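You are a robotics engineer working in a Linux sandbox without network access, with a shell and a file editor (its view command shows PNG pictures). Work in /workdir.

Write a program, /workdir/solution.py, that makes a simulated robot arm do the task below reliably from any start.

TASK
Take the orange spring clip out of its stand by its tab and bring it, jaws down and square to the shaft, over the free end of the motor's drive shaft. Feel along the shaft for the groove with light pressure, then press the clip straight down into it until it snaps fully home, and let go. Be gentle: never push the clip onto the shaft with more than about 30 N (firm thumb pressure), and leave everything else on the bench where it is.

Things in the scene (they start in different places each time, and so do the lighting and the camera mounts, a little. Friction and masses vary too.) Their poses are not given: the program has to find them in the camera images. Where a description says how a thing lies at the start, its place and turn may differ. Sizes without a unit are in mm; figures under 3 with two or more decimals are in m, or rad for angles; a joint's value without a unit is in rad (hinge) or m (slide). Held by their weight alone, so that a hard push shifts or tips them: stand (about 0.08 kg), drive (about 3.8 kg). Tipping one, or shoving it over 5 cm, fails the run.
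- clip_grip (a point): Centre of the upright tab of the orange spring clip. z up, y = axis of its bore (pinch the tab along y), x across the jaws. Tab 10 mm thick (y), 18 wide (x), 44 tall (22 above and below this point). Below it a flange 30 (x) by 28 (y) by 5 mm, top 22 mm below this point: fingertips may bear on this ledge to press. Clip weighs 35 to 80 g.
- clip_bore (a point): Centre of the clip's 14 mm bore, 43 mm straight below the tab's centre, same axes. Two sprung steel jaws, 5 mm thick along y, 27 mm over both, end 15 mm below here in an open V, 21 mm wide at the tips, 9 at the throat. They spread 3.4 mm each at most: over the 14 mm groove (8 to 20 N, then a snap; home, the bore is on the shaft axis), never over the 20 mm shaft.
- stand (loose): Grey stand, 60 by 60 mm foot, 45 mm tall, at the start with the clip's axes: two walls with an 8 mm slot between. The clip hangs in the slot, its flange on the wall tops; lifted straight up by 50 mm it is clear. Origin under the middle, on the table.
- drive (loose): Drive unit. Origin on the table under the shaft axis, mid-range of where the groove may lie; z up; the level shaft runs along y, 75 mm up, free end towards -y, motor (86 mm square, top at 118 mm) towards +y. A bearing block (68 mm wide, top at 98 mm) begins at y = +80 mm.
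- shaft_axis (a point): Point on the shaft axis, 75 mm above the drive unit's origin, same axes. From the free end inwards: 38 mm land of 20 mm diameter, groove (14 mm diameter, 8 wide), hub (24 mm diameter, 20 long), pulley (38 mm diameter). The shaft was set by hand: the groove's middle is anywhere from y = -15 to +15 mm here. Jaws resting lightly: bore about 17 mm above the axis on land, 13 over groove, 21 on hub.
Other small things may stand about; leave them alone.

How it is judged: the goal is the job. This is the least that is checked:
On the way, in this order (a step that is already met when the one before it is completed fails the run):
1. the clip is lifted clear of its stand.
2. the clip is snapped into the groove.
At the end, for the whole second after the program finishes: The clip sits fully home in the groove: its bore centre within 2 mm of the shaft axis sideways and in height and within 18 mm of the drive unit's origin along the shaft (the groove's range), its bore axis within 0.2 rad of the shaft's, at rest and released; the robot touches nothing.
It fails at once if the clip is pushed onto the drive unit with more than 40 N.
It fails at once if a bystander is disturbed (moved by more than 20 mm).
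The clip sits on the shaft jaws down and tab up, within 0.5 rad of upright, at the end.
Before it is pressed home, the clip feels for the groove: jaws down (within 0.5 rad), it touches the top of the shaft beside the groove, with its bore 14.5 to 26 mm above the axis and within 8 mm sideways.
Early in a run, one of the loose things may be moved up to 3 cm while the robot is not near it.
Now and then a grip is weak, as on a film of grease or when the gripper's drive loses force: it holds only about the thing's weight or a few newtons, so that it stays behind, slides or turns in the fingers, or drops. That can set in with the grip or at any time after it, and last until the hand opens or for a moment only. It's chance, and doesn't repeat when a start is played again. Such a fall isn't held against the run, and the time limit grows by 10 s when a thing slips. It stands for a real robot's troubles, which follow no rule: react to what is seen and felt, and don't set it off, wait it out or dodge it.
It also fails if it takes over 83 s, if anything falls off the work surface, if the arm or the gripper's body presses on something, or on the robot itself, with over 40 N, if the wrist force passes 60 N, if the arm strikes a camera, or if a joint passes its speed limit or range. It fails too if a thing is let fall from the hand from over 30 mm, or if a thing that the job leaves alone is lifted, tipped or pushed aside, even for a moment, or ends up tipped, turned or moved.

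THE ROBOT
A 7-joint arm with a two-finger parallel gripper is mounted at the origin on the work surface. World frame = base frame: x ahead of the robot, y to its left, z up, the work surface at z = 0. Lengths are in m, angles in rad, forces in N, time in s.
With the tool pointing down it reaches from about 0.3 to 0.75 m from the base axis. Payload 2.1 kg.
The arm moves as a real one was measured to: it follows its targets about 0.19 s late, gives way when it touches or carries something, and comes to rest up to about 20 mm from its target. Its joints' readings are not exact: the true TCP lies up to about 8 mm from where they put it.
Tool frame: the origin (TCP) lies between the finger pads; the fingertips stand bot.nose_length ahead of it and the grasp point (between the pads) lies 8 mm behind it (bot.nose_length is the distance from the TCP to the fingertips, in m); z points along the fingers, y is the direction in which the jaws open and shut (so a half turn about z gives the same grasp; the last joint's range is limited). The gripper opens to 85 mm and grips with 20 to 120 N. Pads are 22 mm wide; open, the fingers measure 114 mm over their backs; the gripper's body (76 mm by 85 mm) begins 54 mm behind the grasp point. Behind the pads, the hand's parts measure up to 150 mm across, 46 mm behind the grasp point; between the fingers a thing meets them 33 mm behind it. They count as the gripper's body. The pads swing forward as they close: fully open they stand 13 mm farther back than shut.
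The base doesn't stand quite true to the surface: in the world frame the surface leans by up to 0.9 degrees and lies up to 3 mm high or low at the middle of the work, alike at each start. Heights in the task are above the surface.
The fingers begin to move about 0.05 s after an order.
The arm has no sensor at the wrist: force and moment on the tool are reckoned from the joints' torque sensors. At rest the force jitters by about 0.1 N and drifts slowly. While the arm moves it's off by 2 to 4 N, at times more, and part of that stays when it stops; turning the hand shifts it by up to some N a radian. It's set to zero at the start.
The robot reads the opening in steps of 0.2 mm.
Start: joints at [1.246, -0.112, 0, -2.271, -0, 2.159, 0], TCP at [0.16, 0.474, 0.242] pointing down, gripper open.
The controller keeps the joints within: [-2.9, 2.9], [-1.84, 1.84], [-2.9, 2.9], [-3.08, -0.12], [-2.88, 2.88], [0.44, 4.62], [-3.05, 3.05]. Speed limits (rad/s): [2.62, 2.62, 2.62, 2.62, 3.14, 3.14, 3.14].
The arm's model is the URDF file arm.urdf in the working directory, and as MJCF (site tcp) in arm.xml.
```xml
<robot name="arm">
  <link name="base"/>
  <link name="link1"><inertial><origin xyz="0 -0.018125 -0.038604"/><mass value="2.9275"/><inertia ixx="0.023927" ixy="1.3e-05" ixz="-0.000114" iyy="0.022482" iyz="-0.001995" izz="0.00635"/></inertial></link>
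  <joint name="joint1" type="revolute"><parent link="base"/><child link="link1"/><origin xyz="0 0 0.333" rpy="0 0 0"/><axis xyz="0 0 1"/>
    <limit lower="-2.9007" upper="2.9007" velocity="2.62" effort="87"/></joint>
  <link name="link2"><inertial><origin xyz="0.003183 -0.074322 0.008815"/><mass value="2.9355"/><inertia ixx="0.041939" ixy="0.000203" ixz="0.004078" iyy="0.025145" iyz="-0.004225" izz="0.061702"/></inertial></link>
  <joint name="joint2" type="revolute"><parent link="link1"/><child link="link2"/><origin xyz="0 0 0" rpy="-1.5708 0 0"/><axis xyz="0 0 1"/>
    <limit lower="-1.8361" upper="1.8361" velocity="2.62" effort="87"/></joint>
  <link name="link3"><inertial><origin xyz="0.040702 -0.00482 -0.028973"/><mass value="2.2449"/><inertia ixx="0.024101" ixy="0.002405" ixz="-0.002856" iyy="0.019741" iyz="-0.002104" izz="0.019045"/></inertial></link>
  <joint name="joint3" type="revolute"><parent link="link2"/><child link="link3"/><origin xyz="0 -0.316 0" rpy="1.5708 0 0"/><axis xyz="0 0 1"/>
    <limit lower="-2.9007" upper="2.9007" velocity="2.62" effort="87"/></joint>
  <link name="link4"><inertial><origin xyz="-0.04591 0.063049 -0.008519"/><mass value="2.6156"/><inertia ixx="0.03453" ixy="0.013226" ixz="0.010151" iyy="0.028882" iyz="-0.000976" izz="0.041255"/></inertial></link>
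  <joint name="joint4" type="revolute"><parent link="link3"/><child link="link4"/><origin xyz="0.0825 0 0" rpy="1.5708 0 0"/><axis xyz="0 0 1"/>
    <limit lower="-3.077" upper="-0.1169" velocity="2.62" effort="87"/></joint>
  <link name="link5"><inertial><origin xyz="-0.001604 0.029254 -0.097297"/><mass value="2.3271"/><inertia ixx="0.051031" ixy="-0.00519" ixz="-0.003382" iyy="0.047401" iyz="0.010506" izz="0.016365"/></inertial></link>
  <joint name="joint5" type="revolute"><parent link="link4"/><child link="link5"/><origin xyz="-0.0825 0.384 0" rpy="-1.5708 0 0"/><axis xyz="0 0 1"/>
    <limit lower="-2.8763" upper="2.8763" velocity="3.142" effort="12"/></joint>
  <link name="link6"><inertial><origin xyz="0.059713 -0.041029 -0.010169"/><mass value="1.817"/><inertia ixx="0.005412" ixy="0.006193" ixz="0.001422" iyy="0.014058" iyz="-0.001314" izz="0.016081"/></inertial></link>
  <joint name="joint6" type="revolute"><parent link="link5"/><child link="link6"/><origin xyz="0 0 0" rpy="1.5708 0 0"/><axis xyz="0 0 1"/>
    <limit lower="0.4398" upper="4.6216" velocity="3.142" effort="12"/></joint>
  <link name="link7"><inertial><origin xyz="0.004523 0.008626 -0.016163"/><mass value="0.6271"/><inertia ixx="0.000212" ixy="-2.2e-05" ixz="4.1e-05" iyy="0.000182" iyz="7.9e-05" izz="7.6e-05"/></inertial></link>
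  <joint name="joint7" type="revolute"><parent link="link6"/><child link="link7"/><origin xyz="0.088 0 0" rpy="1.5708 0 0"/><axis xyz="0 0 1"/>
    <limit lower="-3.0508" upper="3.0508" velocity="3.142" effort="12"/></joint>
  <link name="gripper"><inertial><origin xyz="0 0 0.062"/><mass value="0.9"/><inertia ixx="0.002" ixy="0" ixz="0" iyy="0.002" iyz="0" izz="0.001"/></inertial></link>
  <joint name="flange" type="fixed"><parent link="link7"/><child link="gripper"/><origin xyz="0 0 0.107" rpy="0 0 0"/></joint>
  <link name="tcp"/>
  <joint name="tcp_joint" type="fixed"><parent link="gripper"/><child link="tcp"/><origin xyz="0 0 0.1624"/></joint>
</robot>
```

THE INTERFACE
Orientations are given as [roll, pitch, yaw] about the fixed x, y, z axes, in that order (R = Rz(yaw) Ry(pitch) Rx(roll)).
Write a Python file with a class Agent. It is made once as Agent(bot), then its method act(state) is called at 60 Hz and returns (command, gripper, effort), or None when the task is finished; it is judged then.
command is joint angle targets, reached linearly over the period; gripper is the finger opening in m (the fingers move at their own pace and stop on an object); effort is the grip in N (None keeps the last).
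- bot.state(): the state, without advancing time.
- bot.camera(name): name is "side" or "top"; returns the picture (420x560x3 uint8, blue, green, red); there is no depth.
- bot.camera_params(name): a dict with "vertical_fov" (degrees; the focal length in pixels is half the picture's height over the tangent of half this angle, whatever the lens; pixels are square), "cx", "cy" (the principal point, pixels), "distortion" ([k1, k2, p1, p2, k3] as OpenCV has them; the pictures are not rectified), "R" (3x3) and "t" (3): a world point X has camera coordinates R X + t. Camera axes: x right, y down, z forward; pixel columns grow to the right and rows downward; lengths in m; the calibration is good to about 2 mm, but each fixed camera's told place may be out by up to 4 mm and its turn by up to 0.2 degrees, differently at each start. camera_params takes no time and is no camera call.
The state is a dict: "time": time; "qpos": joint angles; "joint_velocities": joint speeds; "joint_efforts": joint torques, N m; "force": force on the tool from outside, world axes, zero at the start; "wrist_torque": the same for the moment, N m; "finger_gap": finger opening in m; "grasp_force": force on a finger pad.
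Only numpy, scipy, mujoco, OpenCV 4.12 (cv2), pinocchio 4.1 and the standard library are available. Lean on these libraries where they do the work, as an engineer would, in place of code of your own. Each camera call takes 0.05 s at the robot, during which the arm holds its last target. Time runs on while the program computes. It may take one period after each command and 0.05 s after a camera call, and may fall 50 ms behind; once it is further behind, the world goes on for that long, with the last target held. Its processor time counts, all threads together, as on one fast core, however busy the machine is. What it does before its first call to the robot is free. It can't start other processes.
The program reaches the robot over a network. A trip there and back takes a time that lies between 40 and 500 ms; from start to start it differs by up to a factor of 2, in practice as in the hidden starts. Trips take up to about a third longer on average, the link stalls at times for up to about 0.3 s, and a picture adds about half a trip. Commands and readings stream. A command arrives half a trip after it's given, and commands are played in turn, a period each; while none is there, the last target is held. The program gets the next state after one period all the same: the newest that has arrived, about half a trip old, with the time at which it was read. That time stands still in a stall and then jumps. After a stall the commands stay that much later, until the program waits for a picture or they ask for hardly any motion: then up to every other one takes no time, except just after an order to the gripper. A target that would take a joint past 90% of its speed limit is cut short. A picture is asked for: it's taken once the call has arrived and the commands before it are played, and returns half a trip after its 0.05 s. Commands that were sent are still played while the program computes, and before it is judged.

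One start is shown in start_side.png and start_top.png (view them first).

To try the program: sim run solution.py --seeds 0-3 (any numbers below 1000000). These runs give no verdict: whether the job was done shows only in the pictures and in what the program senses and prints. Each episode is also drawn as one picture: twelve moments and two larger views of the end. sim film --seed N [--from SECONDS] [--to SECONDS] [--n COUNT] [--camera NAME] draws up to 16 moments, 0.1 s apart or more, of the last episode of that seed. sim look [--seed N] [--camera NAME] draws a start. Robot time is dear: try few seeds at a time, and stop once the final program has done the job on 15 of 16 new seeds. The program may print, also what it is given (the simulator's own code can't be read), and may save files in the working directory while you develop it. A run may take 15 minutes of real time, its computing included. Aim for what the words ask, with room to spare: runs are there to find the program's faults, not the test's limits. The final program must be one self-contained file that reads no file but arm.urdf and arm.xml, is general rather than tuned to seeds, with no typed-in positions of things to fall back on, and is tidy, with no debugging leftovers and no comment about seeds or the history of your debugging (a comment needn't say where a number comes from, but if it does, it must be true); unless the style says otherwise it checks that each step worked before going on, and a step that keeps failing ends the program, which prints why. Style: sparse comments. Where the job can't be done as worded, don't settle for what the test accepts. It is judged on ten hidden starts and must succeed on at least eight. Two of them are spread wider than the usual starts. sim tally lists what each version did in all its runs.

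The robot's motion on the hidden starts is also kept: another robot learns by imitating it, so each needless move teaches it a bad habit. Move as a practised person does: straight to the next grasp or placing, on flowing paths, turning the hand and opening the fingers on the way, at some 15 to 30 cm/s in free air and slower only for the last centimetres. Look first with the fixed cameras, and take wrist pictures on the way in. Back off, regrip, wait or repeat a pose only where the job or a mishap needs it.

View /workdir/start_side.png

View /workdir/start_top.png

```bash
cd /workdir; ls -la; cat arm.xml; sim --help; nproc; python -V
```

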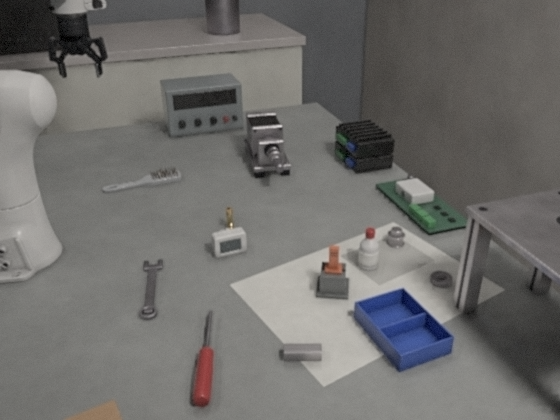

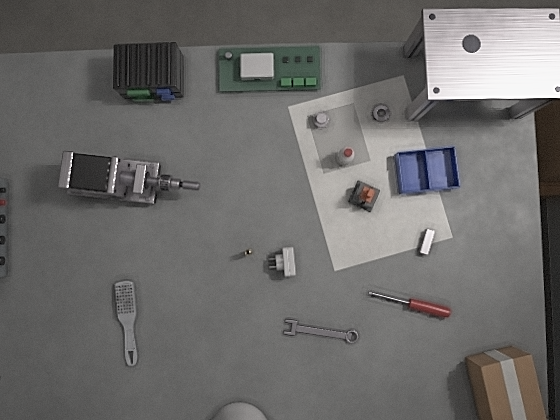

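```text
total 624
drwxr-xr-x  3 agent agent   4096 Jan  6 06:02 .
drwxr-xr-x 23 root  root    4096 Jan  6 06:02 ..
-rw-r--r--  1 agent agent   3548 Jan  1  1970 arm.urdf
-rw-r--r--  1 agent agent   2521 Jan  1  1970 arm.xml
drwxr-xr-x  2 agent agent   4096 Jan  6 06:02 pics
-rw-r--r--  1 agent agent 299007 Jan  1  1970 start_side.png
-rw-r--r--  1 agent agent 318303 Jan  1  1970 start_top.png
<mujoco model="arm">
  <compiler angle="radian" eulerseq="XYZ"/>
  <worldbody>
    <body name="link1" pos="0 0 0.333" euler="0 0 0">
      <joint name="joint1" axis="0 0 1" range="-2.9007 2.9007" armature="0.0796"/>
      <inertial pos="0 -0.018125 -0.038604" mass="2.9275" fullinertia="0.023927 0.022482 0.00635 1.3e-05 -0.000114 -0.001995"/>
      <body name="link2" pos="0 0 0" euler="-1.5708 0 0">
        <joint name="joint2" axis="0 0 1" range="-1.8361 1.8361" armature="0.0638"/>
        <inertial pos="0.003183 -0.074322 0.008815" mass="2.9355" fullinertia="0.041939 0.025145 0.061702 0.000203 0.004078 -0.004225"/>
        <body name="link3" pos="0 -0.316 0" euler="1.5708 0 0">
          <joint name="joint3" axis="0 0 1" range="-2.9007 2.9007" armature="0.0486"/>
          <inertial pos="0.040702 -0.00482 -0.028973" mass="2.2449" fullinertia="0.024101 0.019741 0.019045 0.002405 -0.002856 -0.002104"/>
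          <body name="link4" pos="0.0825 0 0" euler="1.5708 0 0">
            <joint name="joint4" axis="0 0 1" range="-3.077 -0.1169" armature="0.003"/>
            <inertial pos="-0.04591 0.063049 -0.008519" mass="2.6156" fullinertia="0.03453 0.028882 0.041255 0.013226 0.010151 -0.000976"/>
            <body name="link5" pos="-0.0825 0.384 0" euler="-1.5708 0 0">
              <joint name="joint5" axis="0 0 1" range="-2.8763 2.8763" armature="0.0366"/>
              <inertial pos="-0.001604 0.029254 -0.097297" mass="2.3271" fullinertia="0.051031 0.047401 0.016365 -0.00519 -0.003382 0.010506"/>
              <body name="link6" pos="0 0 0" euler="1.5708 0 0">
                <joint name="joint6" axis="0 0 1" range="0.4398 4.6216" armature="0.018"/>
                <inertial pos="0.059713 -0.041029 -0.010169" mass="1.817" fullinertia="0.005412 0.014058 0.016081 0.006193 0.001422 -0.001314"/>
                <body name="link7" pos="0.088 0 0" euler="1.5708 0 0">
                  <joint name="joint7" axis="0 0 1" range="-3.0508 3.0508" armature="0.0182"/>
                  <inertial pos="0.004523 0.008626 -0.016163" mass="0.6271" fullinertia="0.000212 0.000182 7.6e-05 -2.2e-05 4.1e-05 7.9e-05"/>
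                  <body name="gripper" pos="0 0 0.107" euler="0 0 0">
                    <inertial pos="0 0 0.062" mass="0.9" diaginertia="0.002 0.002 0.001"/>
                    <site name="tcp" pos="0 0 0.1624"/>
                  </body>
                </body>
              </body>
            </body>
          </body>
        </body>
      </body>
    </body>
  </worldbody>
</mujoco>usage: sim [-h] {run,look,film,tally} ...

positional arguments:
  {run,look,film,tally}

options:
  -h, --help            show this help message and exit
4
Python 3.13.15
```

```bash
cd /workdir; sim run --help; sim look --help; sim film --help; sim tally; ls pics; which gcc g++; python -c "import mujoco,scipy,numpy;print(mujoco.__version__,scipy.__version__,numpy.__version__)"; pip list 2>/dev/null
```

```bash
cd /workdir; python -c "
import cv2,numpy as np
s=cv2.imread('start_side.png');t=cv2.imread('start_top.png')
def c(im,x,y,r):return cv2.resize(im[y-r:y+r,x-r:x+r],(720,720),interpolation=cv2.INTER_CUBIC)
cv2.imwrite('pics/z.png',np.vstack([np.hstack([c(s,268,145,45),c(s,333,272,40)]),np.hstack([c(t,130,180,80),c(t,364,196,30)])]))"
```

View /workdir/pics/z.png

```text
usage: sim run [-h] [--seeds SEEDS] [--film] program

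positional arguments:
  program

options:
  -h, --help     show this help message and exit
  --seeds SEEDS
  --film
usage: sim look [-h] [--seed SEED] [--camera CAMERA]

options:
  -h, --help       show this help message and exit
  --seed SEED
  --camera CAMERA
usage: sim film [-h] [--seed SEED] [--from START] [--to STOP] [--n N]
                [--camera CAMERA]

options:
  -h, --help       show this help message and exit
  --seed SEED
  --from START
  --to STOP
  --n N
  --camera CAMERA
no runs yet
3.10.0 1.16.1 2.3.5
which: no gcc in (/usr/local/sbin:/usr/local/bin:/usr/sbin:/usr/bin:/sbin:/bin)
which: no g++ in (/usr/local/sbin:/usr/local/bin:/usr/sbin:/usr/bin:/sbin:/bin)
```

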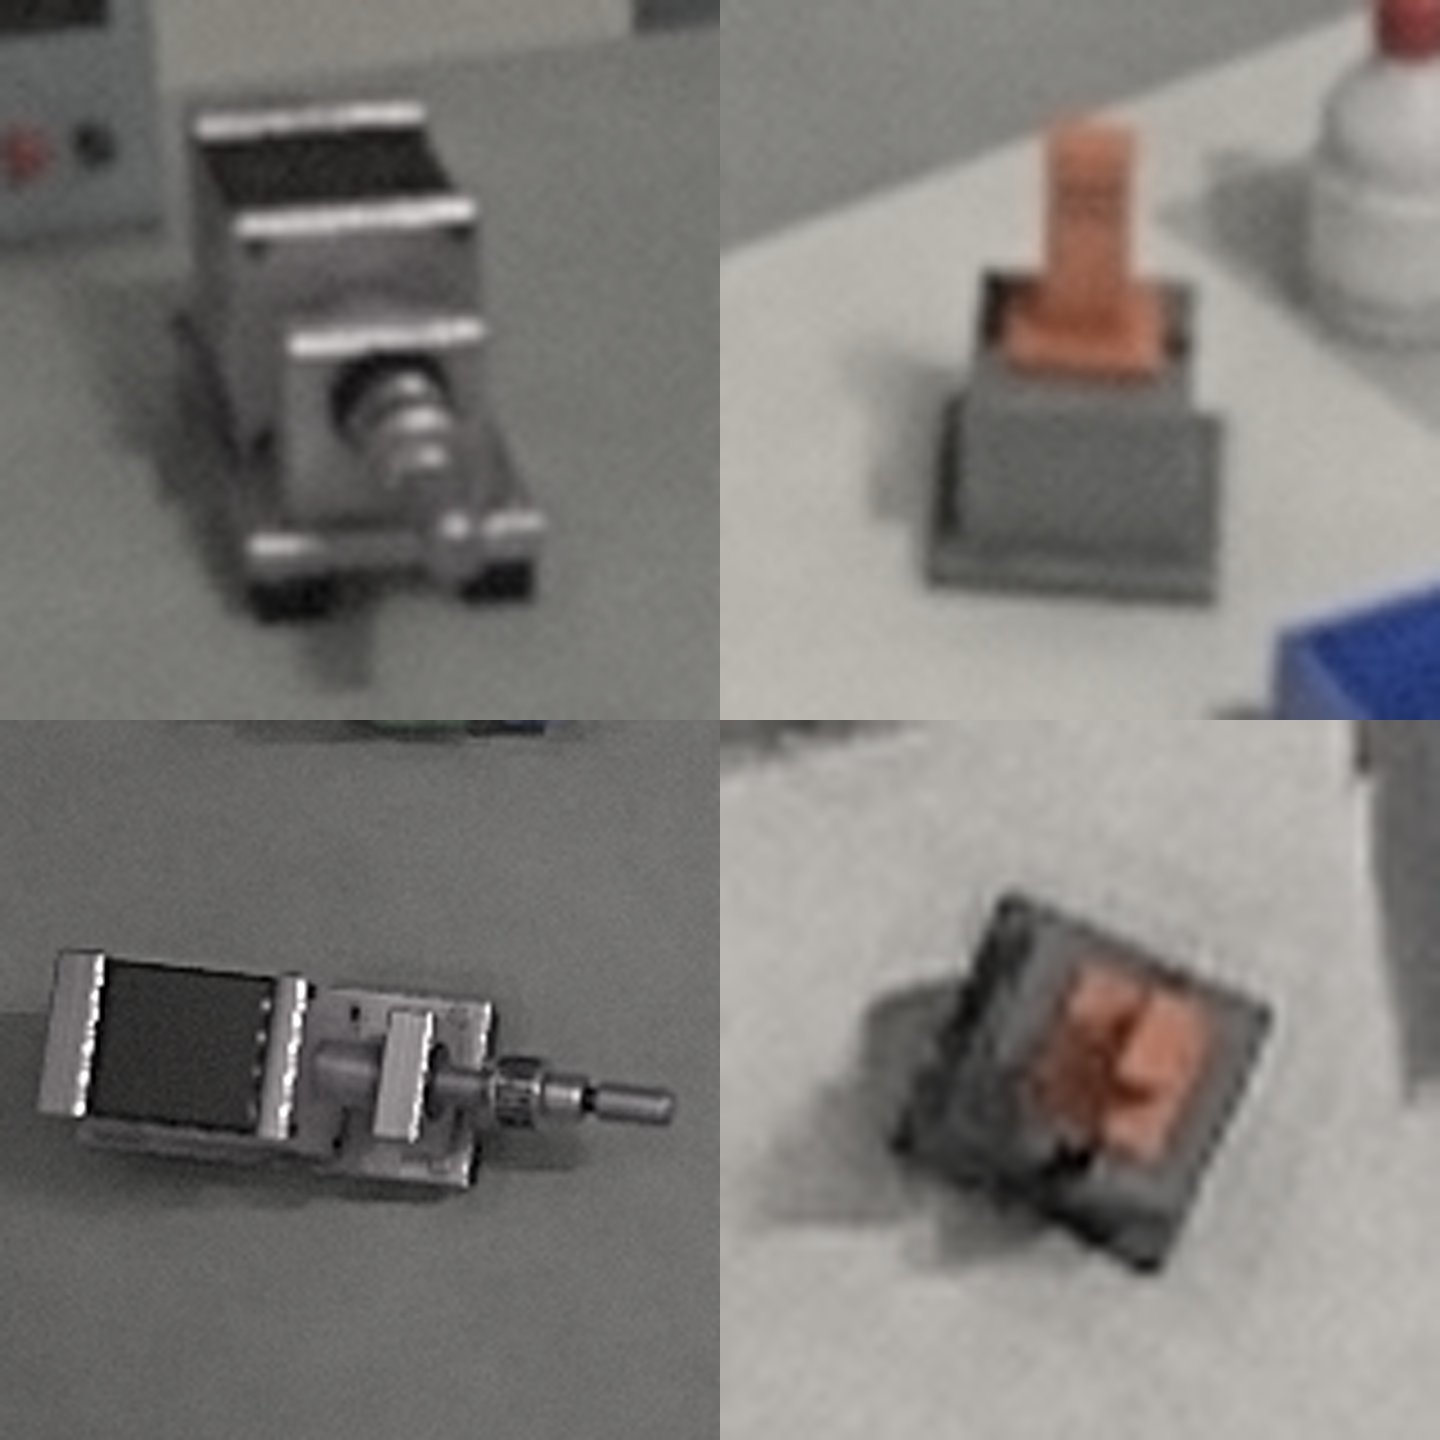

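```bash
cd /workdir; for s in 1 2 3 4 5 6; do sim look --seed $s; done; ls -la pics
```

```text
picture: /workdir/pics/look_1.png
picture: /workdir/pics/look_2.png
picture: /workdir/pics/look_3.png
picture: /workdir/pics/look_4.png
picture: /workdir/pics/look_5.png
picture: /workdir/pics/look_6.png
total 3116
drwxr-xr-x 2 agent agent    4096 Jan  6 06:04 .
drwxr-xr-x 3 agent agent    4096 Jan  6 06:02 ..
-rw-r--r-- 1 agent agent  297644 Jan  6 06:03 look_1.png
-rw-r--r-- 1 agent agent  308414 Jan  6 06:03 look_2.png
-rw-r--r-- 1 agent agent  303239 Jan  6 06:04 look_3.png
-rw-r--r-- 1 agent agent  298127 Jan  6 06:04 look_4.png
-rw-r--r-- 1 agent agent  306374 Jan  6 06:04 look_5.png
-rw-r--r-- 1 agent agent  301759 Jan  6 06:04 look_6.png
-rw-r--r-- 1 agent agent 1353988 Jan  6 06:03 z.png
```

```bash
cd /workdir; mkdir -p data; cat > grab.py <<'E'
import numpy as np, pickle, time, glob
class Agent:
    def __init__(s,bot):
        s.bot=bot
        d={'nose':bot.nose_length,'attrs':[a for a in dir(bot) if not a.startswith('_')]}
        for c in('top','side'):
            d[c+'_p']=bot.camera_params(c)
        d['t']=[bot.state()['time']]
        for c in('top','side'):
            d[c]=bot.camera(c); d['t'].append(bot.state()['time'])
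        d['state']=bot.state()
        print({k:v for k,v in d.items() if k not in('top','side')})
        pickle.dump(d,open('data/g_%d.pkl'%time.time_ns(),'wb'))
    def act(s,st): return None
E
sim run grab.py --seeds 0-1; ls data pics
```

```text
seed 0: ran (1.52 s)
  peaks (forces smoothed over 0.04 s; joint_speed as a share of its limit): {'wrist_N': 0.04, 'joint_speed': 0.0}
  printed:
    {'nose': 0.011, 'attrs': ['IKError', 'camera', 'camera_params', 'nose_length', 'state'], 'top_p': {'vertical_fov': 45.55796962338321, 'cx': 277.800596476899, 'cy': 205.9505831369926, 'distortion': array([-0.0621543,  0.       ,  0.       ,  0.       ,  0.       ]), 'R': array([[-0.00596145, -0.99996828,  0.00528184],
           [-0.99637727,  0.00549178, -0.0848656 ],
           [ 0.0848339 , -0.00576862, -0.99637841]]), 't': array([-0.10767481,  0.54270135,  1.16583543])}, 'side_p': {'vertical_fov': 42.96293268825178, 'cx': 281.34060283479164, 'cy': 204.10320756874734, 'distortion': array([-0.02408366,  0.        ,  0.        ,  0.        ,  0.        ]), 'R': array([[ 0.94975933, -0.31244822,  0.01825726],
           [-0.13258329, -0.45448739, -0.88083079],
           [ 0.28351171,  0.83415665, -0.47307905]]), 't': array([-0.55023819,  0.08571262,  1.11379323])}, 't': [0.0, 0.0917, 0.2083], 'state': {'time': 0.2083, 'qpos': array([ 1.24599554e+00, -1.05314446e-01,  2.44004767e-06, -2.27045424e+00,
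           -1.37573907e-06,  2.15931323e+00, -8.95369904e-08]), 'joint_velocities': array([-0.00090652,  0.00136   ,  0.00016959, -0.00025351, -0.00152913,
            0.00143479, -0.00074743]), 'joint_efforts': array([  0.20000312, -27.69258979,   0.12623969,  23.32195719,
             0.66836399,   2.5697179 ,  -0.04106426]), 'force': array([ 0.01223266, -0.03709617,  0.0389166 ]), 'wrist_torque': array([0.00322272, 0.00773509, 0.00136924]), 'grasp_force': 0.0, 'finger_gap': 0.085462}}
seed 1: ran (1.61 s, 0.07 s of it while the program computed)
  peaks (forces smoothed over 0.04 s; joint_speed as a share of its limit): {'wrist_N': 0.04, 'joint_speed': 0.0}
  printed:
    {'nose': 0.011, 'attrs': ['IKError', 'camera', 'camera_params', 'nose_length', 'state'], 'top_p': {'vertical_fov': 45.55796962338321, 'cx': 277.800596476899, 'cy': 205.9505831369926, 'distortion': array([-0.0621543,  0.       ,  0.       ,  0.       ,  0.       ]), 'R': array([[-0.02020267, -0.99979438,  0.00174686],
           [-0.995326  ,  0.01994729, -0.09448942],
           [ 0.09443514, -0.00364763, -0.99552433]]), 't': array([-0.08756443,  0.54215142,  1.18465462])}, 'side_p': {'vertical_fov': 42.96293268825178, 'cx': 281.34060283479164, 'cy': 204.10320756874734, 'distortion': array([-0.02408366,  0.        ,  0.        ,  0.        ,  0.        ]), 'R': array([[ 0.94475912, -0.32742667, -0.0148987 ],
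           [-0.17103618, -0.45371343, -0.87458033],
           [ 0.27960119,  0.82881596, -0.48465171]]), 't': array([-0.53919333,  0.10996509,  1.11099428])}, 't': [0.0, 0.1583, 0.2833], 'state': {'time': 0.2833, 'qpos': array([ 1.24599872e+00, -1.05311471e-01,  7.16689448e-07, -2.27045185e+00,
            4.37499312e-06,  2.15932398e+00,  1.23594026e-06]), 'joint_velocities': array([ 0.00132479, -0.0002206 , -0.00017297, -0.00082961,  0.00036988,
           -0.00276019,  0.002047  ]), 'joint_efforts': array([  0.224985  , -27.75538171,   0.15611772,  23.3188133 ,
             0.65705012,   2.50717802,   0.04906317]), 'force': array([ 0.02662802,  0.00509273, -0.00435108]), 'wrist_torque': array([-0.00411192,  0.00310758,  0.00449162]), 'grasp_force': 0.0, 'finger_gap': 0.085462}}
2 run
data:
g_1799215509929869282.pkl
g_1799215512237187080.pkl

pics:
look_1.png
look_2.png
look_3.png
look_4.png
look_5.png
look_6.png
z.png
```

```bash
cd /workdir; sed -i '/print(/d' grab.py; sim run grab.py --seeds 2-15 | grep seed; python -c "
import glob,os
for i,f in enumerate(sorted(glob.glob('data/g_*.pkl'))): os.rename(f,'data/s%02d.pkl'%i)
import pickle,cv2,numpy as np
D=[pickle.load(open(f,'rb')) for f in sorted(glob.glob('data/s*.pkl'))]
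for c in('top','side'):
  cv2.imwrite('pics/all_%s.png'%c,np.vstack([np.hstack([d[c] for d in D[i:i+4]]) for i in range(0,16,4)]))
for d in D: print([np.round(-d[c+'_p']['R'].T@d[c+'_p']['t'],3) for c in('top','side')],d['t'])
"
```

View /workdir/pics/all_top.png

View /workdir/pics/all_side.png

```text
seed 2: ran (1.53 s)
seed 3: ran (1.59 s, 0.06 s of it while the program computed)
seed 4: ran (1.62 s)
seed 5: ran (1.67 s, 0.09 s of it while the program computed)
seed 6: ran (1.57 s)
seed 7: ran (1.57 s)
seed 8: ran (1.57 s)
seed 9: ran (1.62 s, 0.05 s of it while the program computed)
seed 10: ran (1.54 s)
seed 11: ran (1.52 s)
seed 12: ran (1.63 s)
seed 13: ran (1.52 s)
seed 14: ran (1.52 s)
seed 15: ran (1.55 s)
[array([ 0.426, -0.094,  1.231]), array([ 0.218, -1.047,  0.627])] [0.0, 0.1583, 0.2833]
[array([ 0.441, -0.104,  1.208]), array([ 0.218, -1.062,  0.612])] [0.0, 0.0917, 0.2083]
[array([ 0.435, -0.082,  1.222]), array([ 0.202, -1.051,  0.631])] [0.0, 0.2, 0.3417]
[array([ 0.449, -0.093,  1.235]), array([ 0.198, -1.04 ,  0.612])] [0.0, 0.1583, 0.2667]
[array([ 0.427, -0.107,  1.235]), array([ 0.233, -1.074,  0.641])] [0.0, 0.125, 0.2833]
[array([ 0.436, -0.076,  1.234]), array([ 0.213, -1.045,  0.648])] [0.0, 0.0917, 0.2167]
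[array([ 0.463, -0.108,  1.223]), array([ 0.219, -1.063,  0.624])] [0.0, 0.1083, 0.2417]
[array([ 0.423, -0.102,  1.214]), array([ 0.2  , -1.067,  0.632])] [0.0, 0.1083, 0.2417]
[array([ 0.457, -0.084,  1.225]), array([ 0.233, -1.059,  0.65 ])] [0.0, 0.1167, 0.2417]
[array([ 0.434, -0.095,  1.235]), array([ 0.231, -1.046,  0.636])] [0.0, 0.1583, 0.3]
[array([ 0.462, -0.102,  1.241]), array([ 0.235, -1.045,  0.65 ])] [0.0, 0.1083, 0.2167]
[array([ 0.433, -0.101,  1.241]), array([ 0.224, -1.064,  0.653])] [0.0, 0.1, 0.2]
[array([ 0.446, -0.087,  1.224]), array([ 0.202, -1.044,  0.643])] [0.0, 0.1167, 0.3]
[array([ 0.459, -0.097,  1.236]), array([ 0.204, -1.055,  0.641])] [0.0, 0.0917, 0.2083]
[array([ 0.456, -0.096,  1.227]), array([ 0.21 , -1.065,  0.63 ])] [0.0, 0.1, 0.2083]
[array([ 0.431, -0.089,  1.235]), array([ 0.213, -1.051,  0.642])] [0.0, 0.1, 0.225]
```

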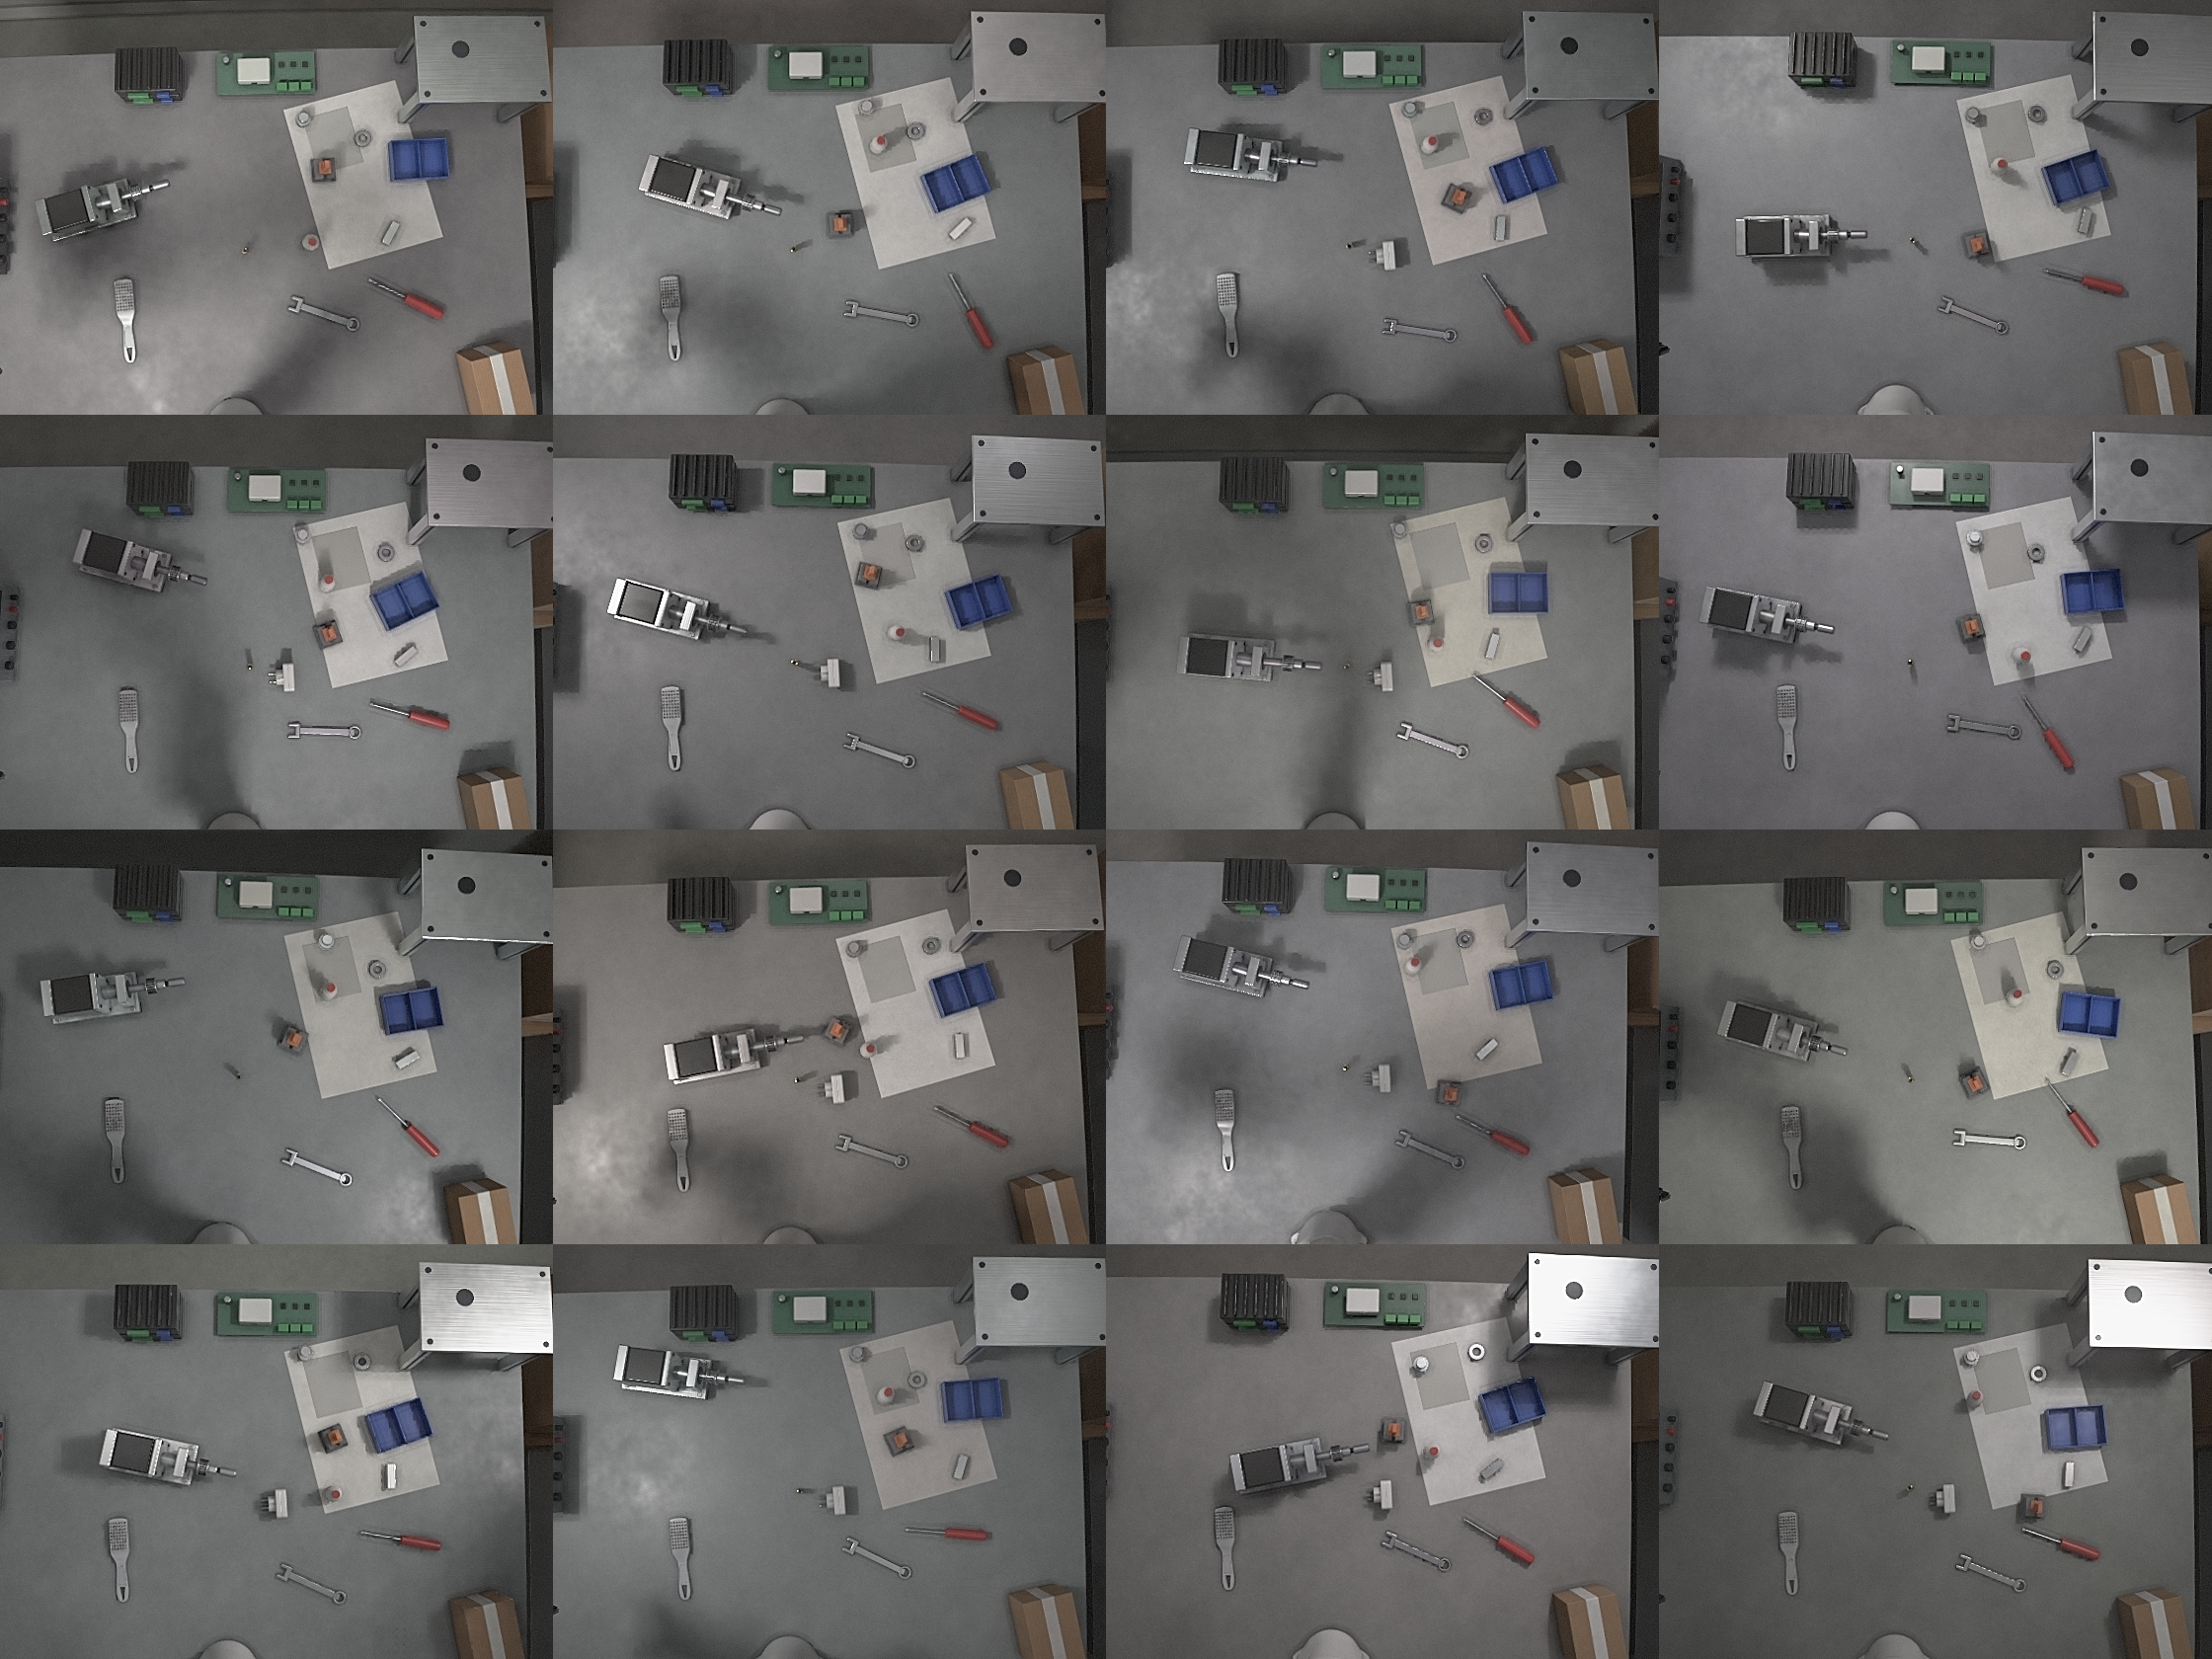

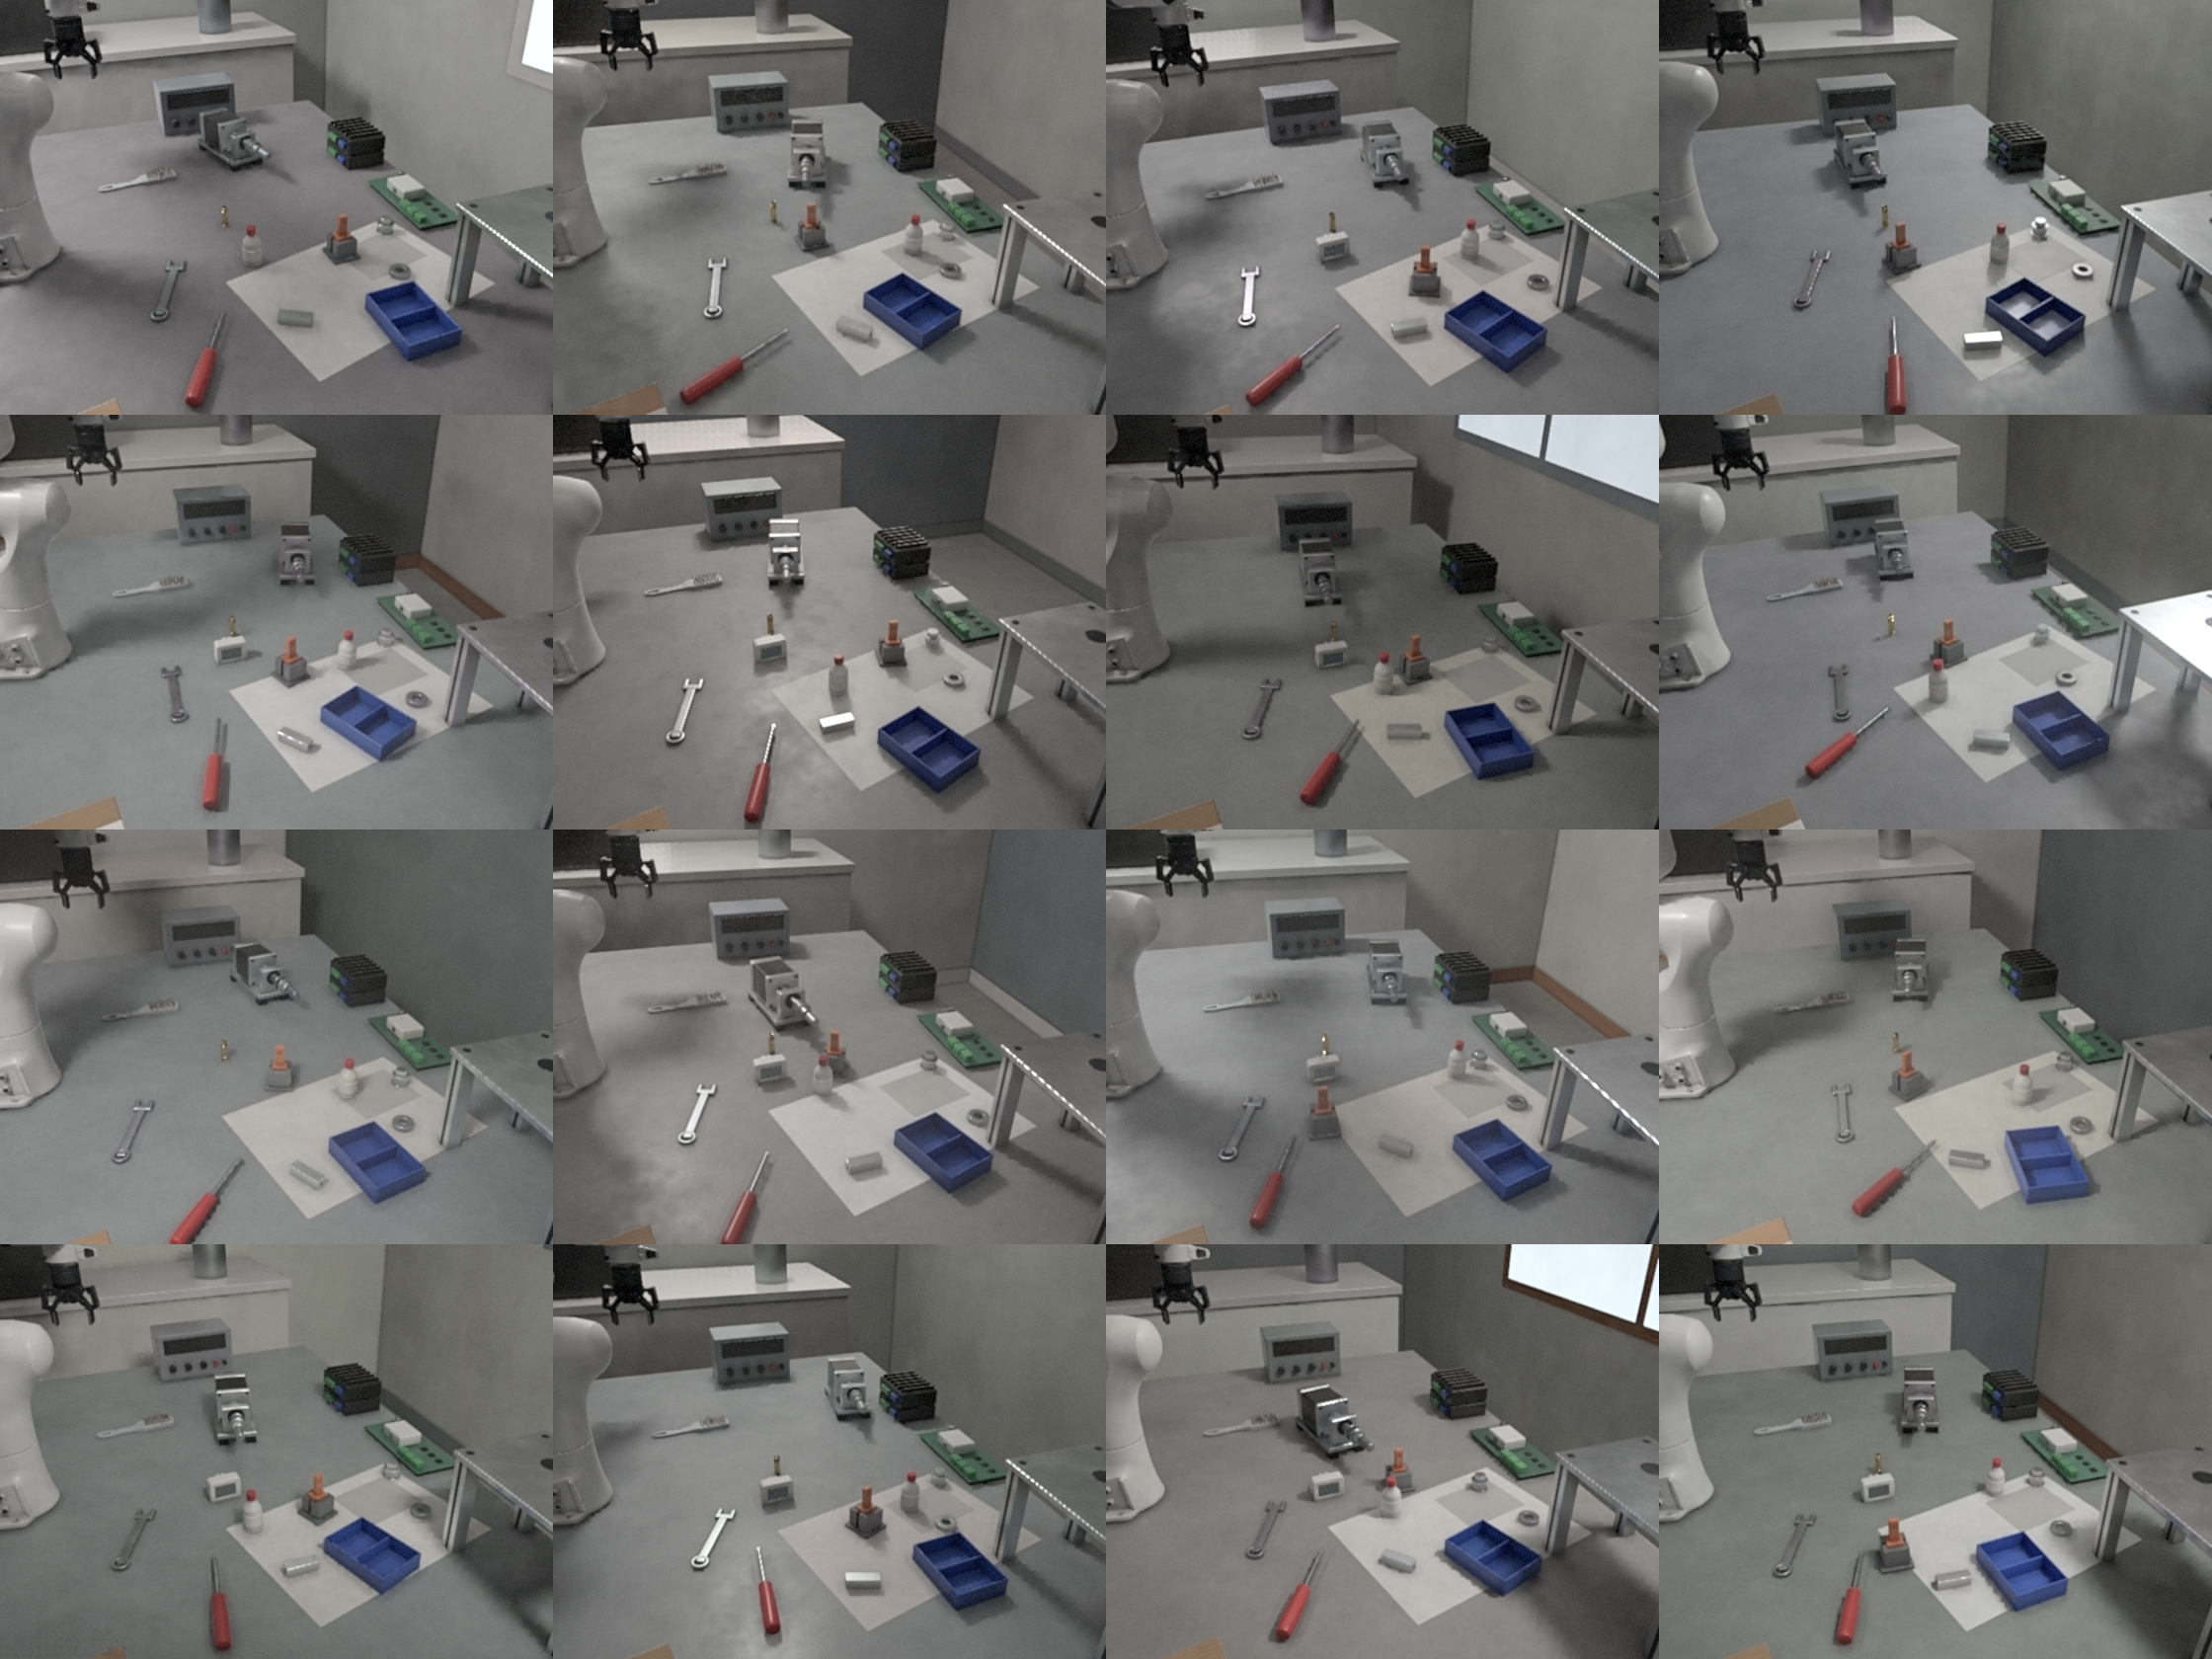

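```bash
cd /workdir; cat > dev.py <<'E'
import pickle,cv2,glob,numpy as np
def load(): return [pickle.load(open(f,'rb')) for f in sorted(glob.glob('data/s*.pkl'))]
def proj(p,X):
    X=np.asarray(X,float);c=X@p['R'].T+p['t'];u=c[...,:2]/c[...,2:];f=210/np.tan(np.radians(p['vertical_fov'])/2)
    return u*(1+p['distortion'][0]*(u*u).sum(-1,keepdims=True))*f+[p['cx'],p['cy']]
def Rz(a): return np.array([[np.cos(a),-np.sin(a),0],[np.sin(a),np.cos(a),0],[0,0,1]])
def rect(im,p,pose,xs,ys,z):
    X,Y=np.meshgrid(xs,ys,indexing='ij');P=np.stack([X,Y,X*0+z],-1)@Rz(pose[2]).T+[pose[0],pose[1],0]
    uv=proj(p,P).astype(np.float32);return cv2.remap(im,uv[...,0],uv[...,1],cv2.INTER_CUBIC)
E
cat > m1.py <<'E'
from dev import *
from scipy.optimize import minimize
D=load();out=[];poses=[]
for d in D:
    g=cv2.cvtColor(d['top'],cv2.COLOR_BGR2GRAY).astype(np.float32);g=np.log(g+10)
    best=None
    T=np.zeros((28,36),np.float32);T[3:25,3:33]=1;T[3:25,8:28]=-1
    for a in np.arange(-.6,.6,.03):
        xs=np.arange(-.25,.25,.004);ys=np.arange(-.25,.25,.004)
        r=cv2.matchTemplate(rect(g,d['top_p'],(.48,.3,a),xs,ys,.118),T,cv2.TM_CCOEFF_NORMED)
        _,m,_,l=cv2.minMaxLoc(r)
        if best is None or m>best[0]:
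            c=Rz(a)@[xs[l[1]]+13.5*.004,ys[l[0]]+17.5*.004,0]+[.48,.3,0];best=(m,c[0],c[1],a)
    print(np.round(best,3));poses.append(best[1:])
# align by ECC-like photometric fit on the motor top
xs=np.arange(-.05,.05,.001);ys=np.arange(-.075,.075,.001)
G=[np.log(cv2.cvtColor(d['top'],cv2.COLOR_BGR2GRAY).astype(np.float32)+10) for d in D]
nz=lambda a:(a-a.mean())/a.std()
for it in range(3):
    M=np.mean([nz(rect(g,d['top_p'],p,xs,ys,.118)) for g,d,p in zip(G,D,poses)],0);M=(M+M[::-1])/2
    poses=[minimize(lambda p:-(nz(rect(g,d['top_p'],p,xs,ys,.118))*M).mean(),p,method='Nelder-Mead',options=dict(initial_simplex=np.vstack([p,p+np.diag([.002,.002,.02])]))).x for g,d,p in zip(G,D,poses)]
pickle.dump(poses,open('data/mp.pkl','wb'))
xs=np.arange(-.07,.07,.00025);ys=np.arange(-.3,.1,.00025)
for z in(.118,.075,.02):
    m=np.mean([rect(d['top'],d['top_p'],p,xs,ys,z) for d,p in zip(D,poses)],0);m=np.clip((m-30)*1.6,0,255).astype(np.uint8)
    for y in np.arange(-.3,.1,.01):
        u=int(round((y+.3)/.00025));cv2.line(m,(u,0),(u,12),(0,255,255))
        if round(y*100)%2==0:cv2.putText(m,'%d'%round(y*1000),(u-15,28),0,.45,(0,255,255))
    for x in np.arange(-.07,.07,.01):
        v=int(round((x+.07)/.00025));cv2.line(m,(0,v),(12,v),(0,255,255));cv2.putText(m,'%d'%round(x*1000),(15,v+5),0,.45,(0,255,255))
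    out.append(m)
cv2.imwrite('pics/z.png',np.vstack(out))
E
python m1.py
```

View /workdir/pics/z.png

```text
[0.541 0.532 0.374 0.24 ]
[ 0.517  0.595  0.24  -0.33 ]
[ 0.515  0.654  0.271 -0.12 ]
[0.51  0.428 0.305 0.06 ]
[ 0.641  0.682  0.31  -0.27 ]
[ 0.505  0.52   0.16  -0.27 ]
[ 0.681  0.45   0.279 -0.09 ]
[ 0.578  0.532  0.377 -0.15 ]
[0.646 0.609 0.352 0.18 ]
[0.466 0.493 0.205 0.09 ]
[ 0.636  0.677  0.297 -0.24 ]
[ 0.684  0.559  0.338 -0.3  ]
[ 0.546  0.517  0.217 -0.24 ]
[0.432 0.69  0.16  0.12 ]
[0.57  0.464 0.164 0.24 ]
[ 0.6    0.614  0.259 -0.21 ]
```

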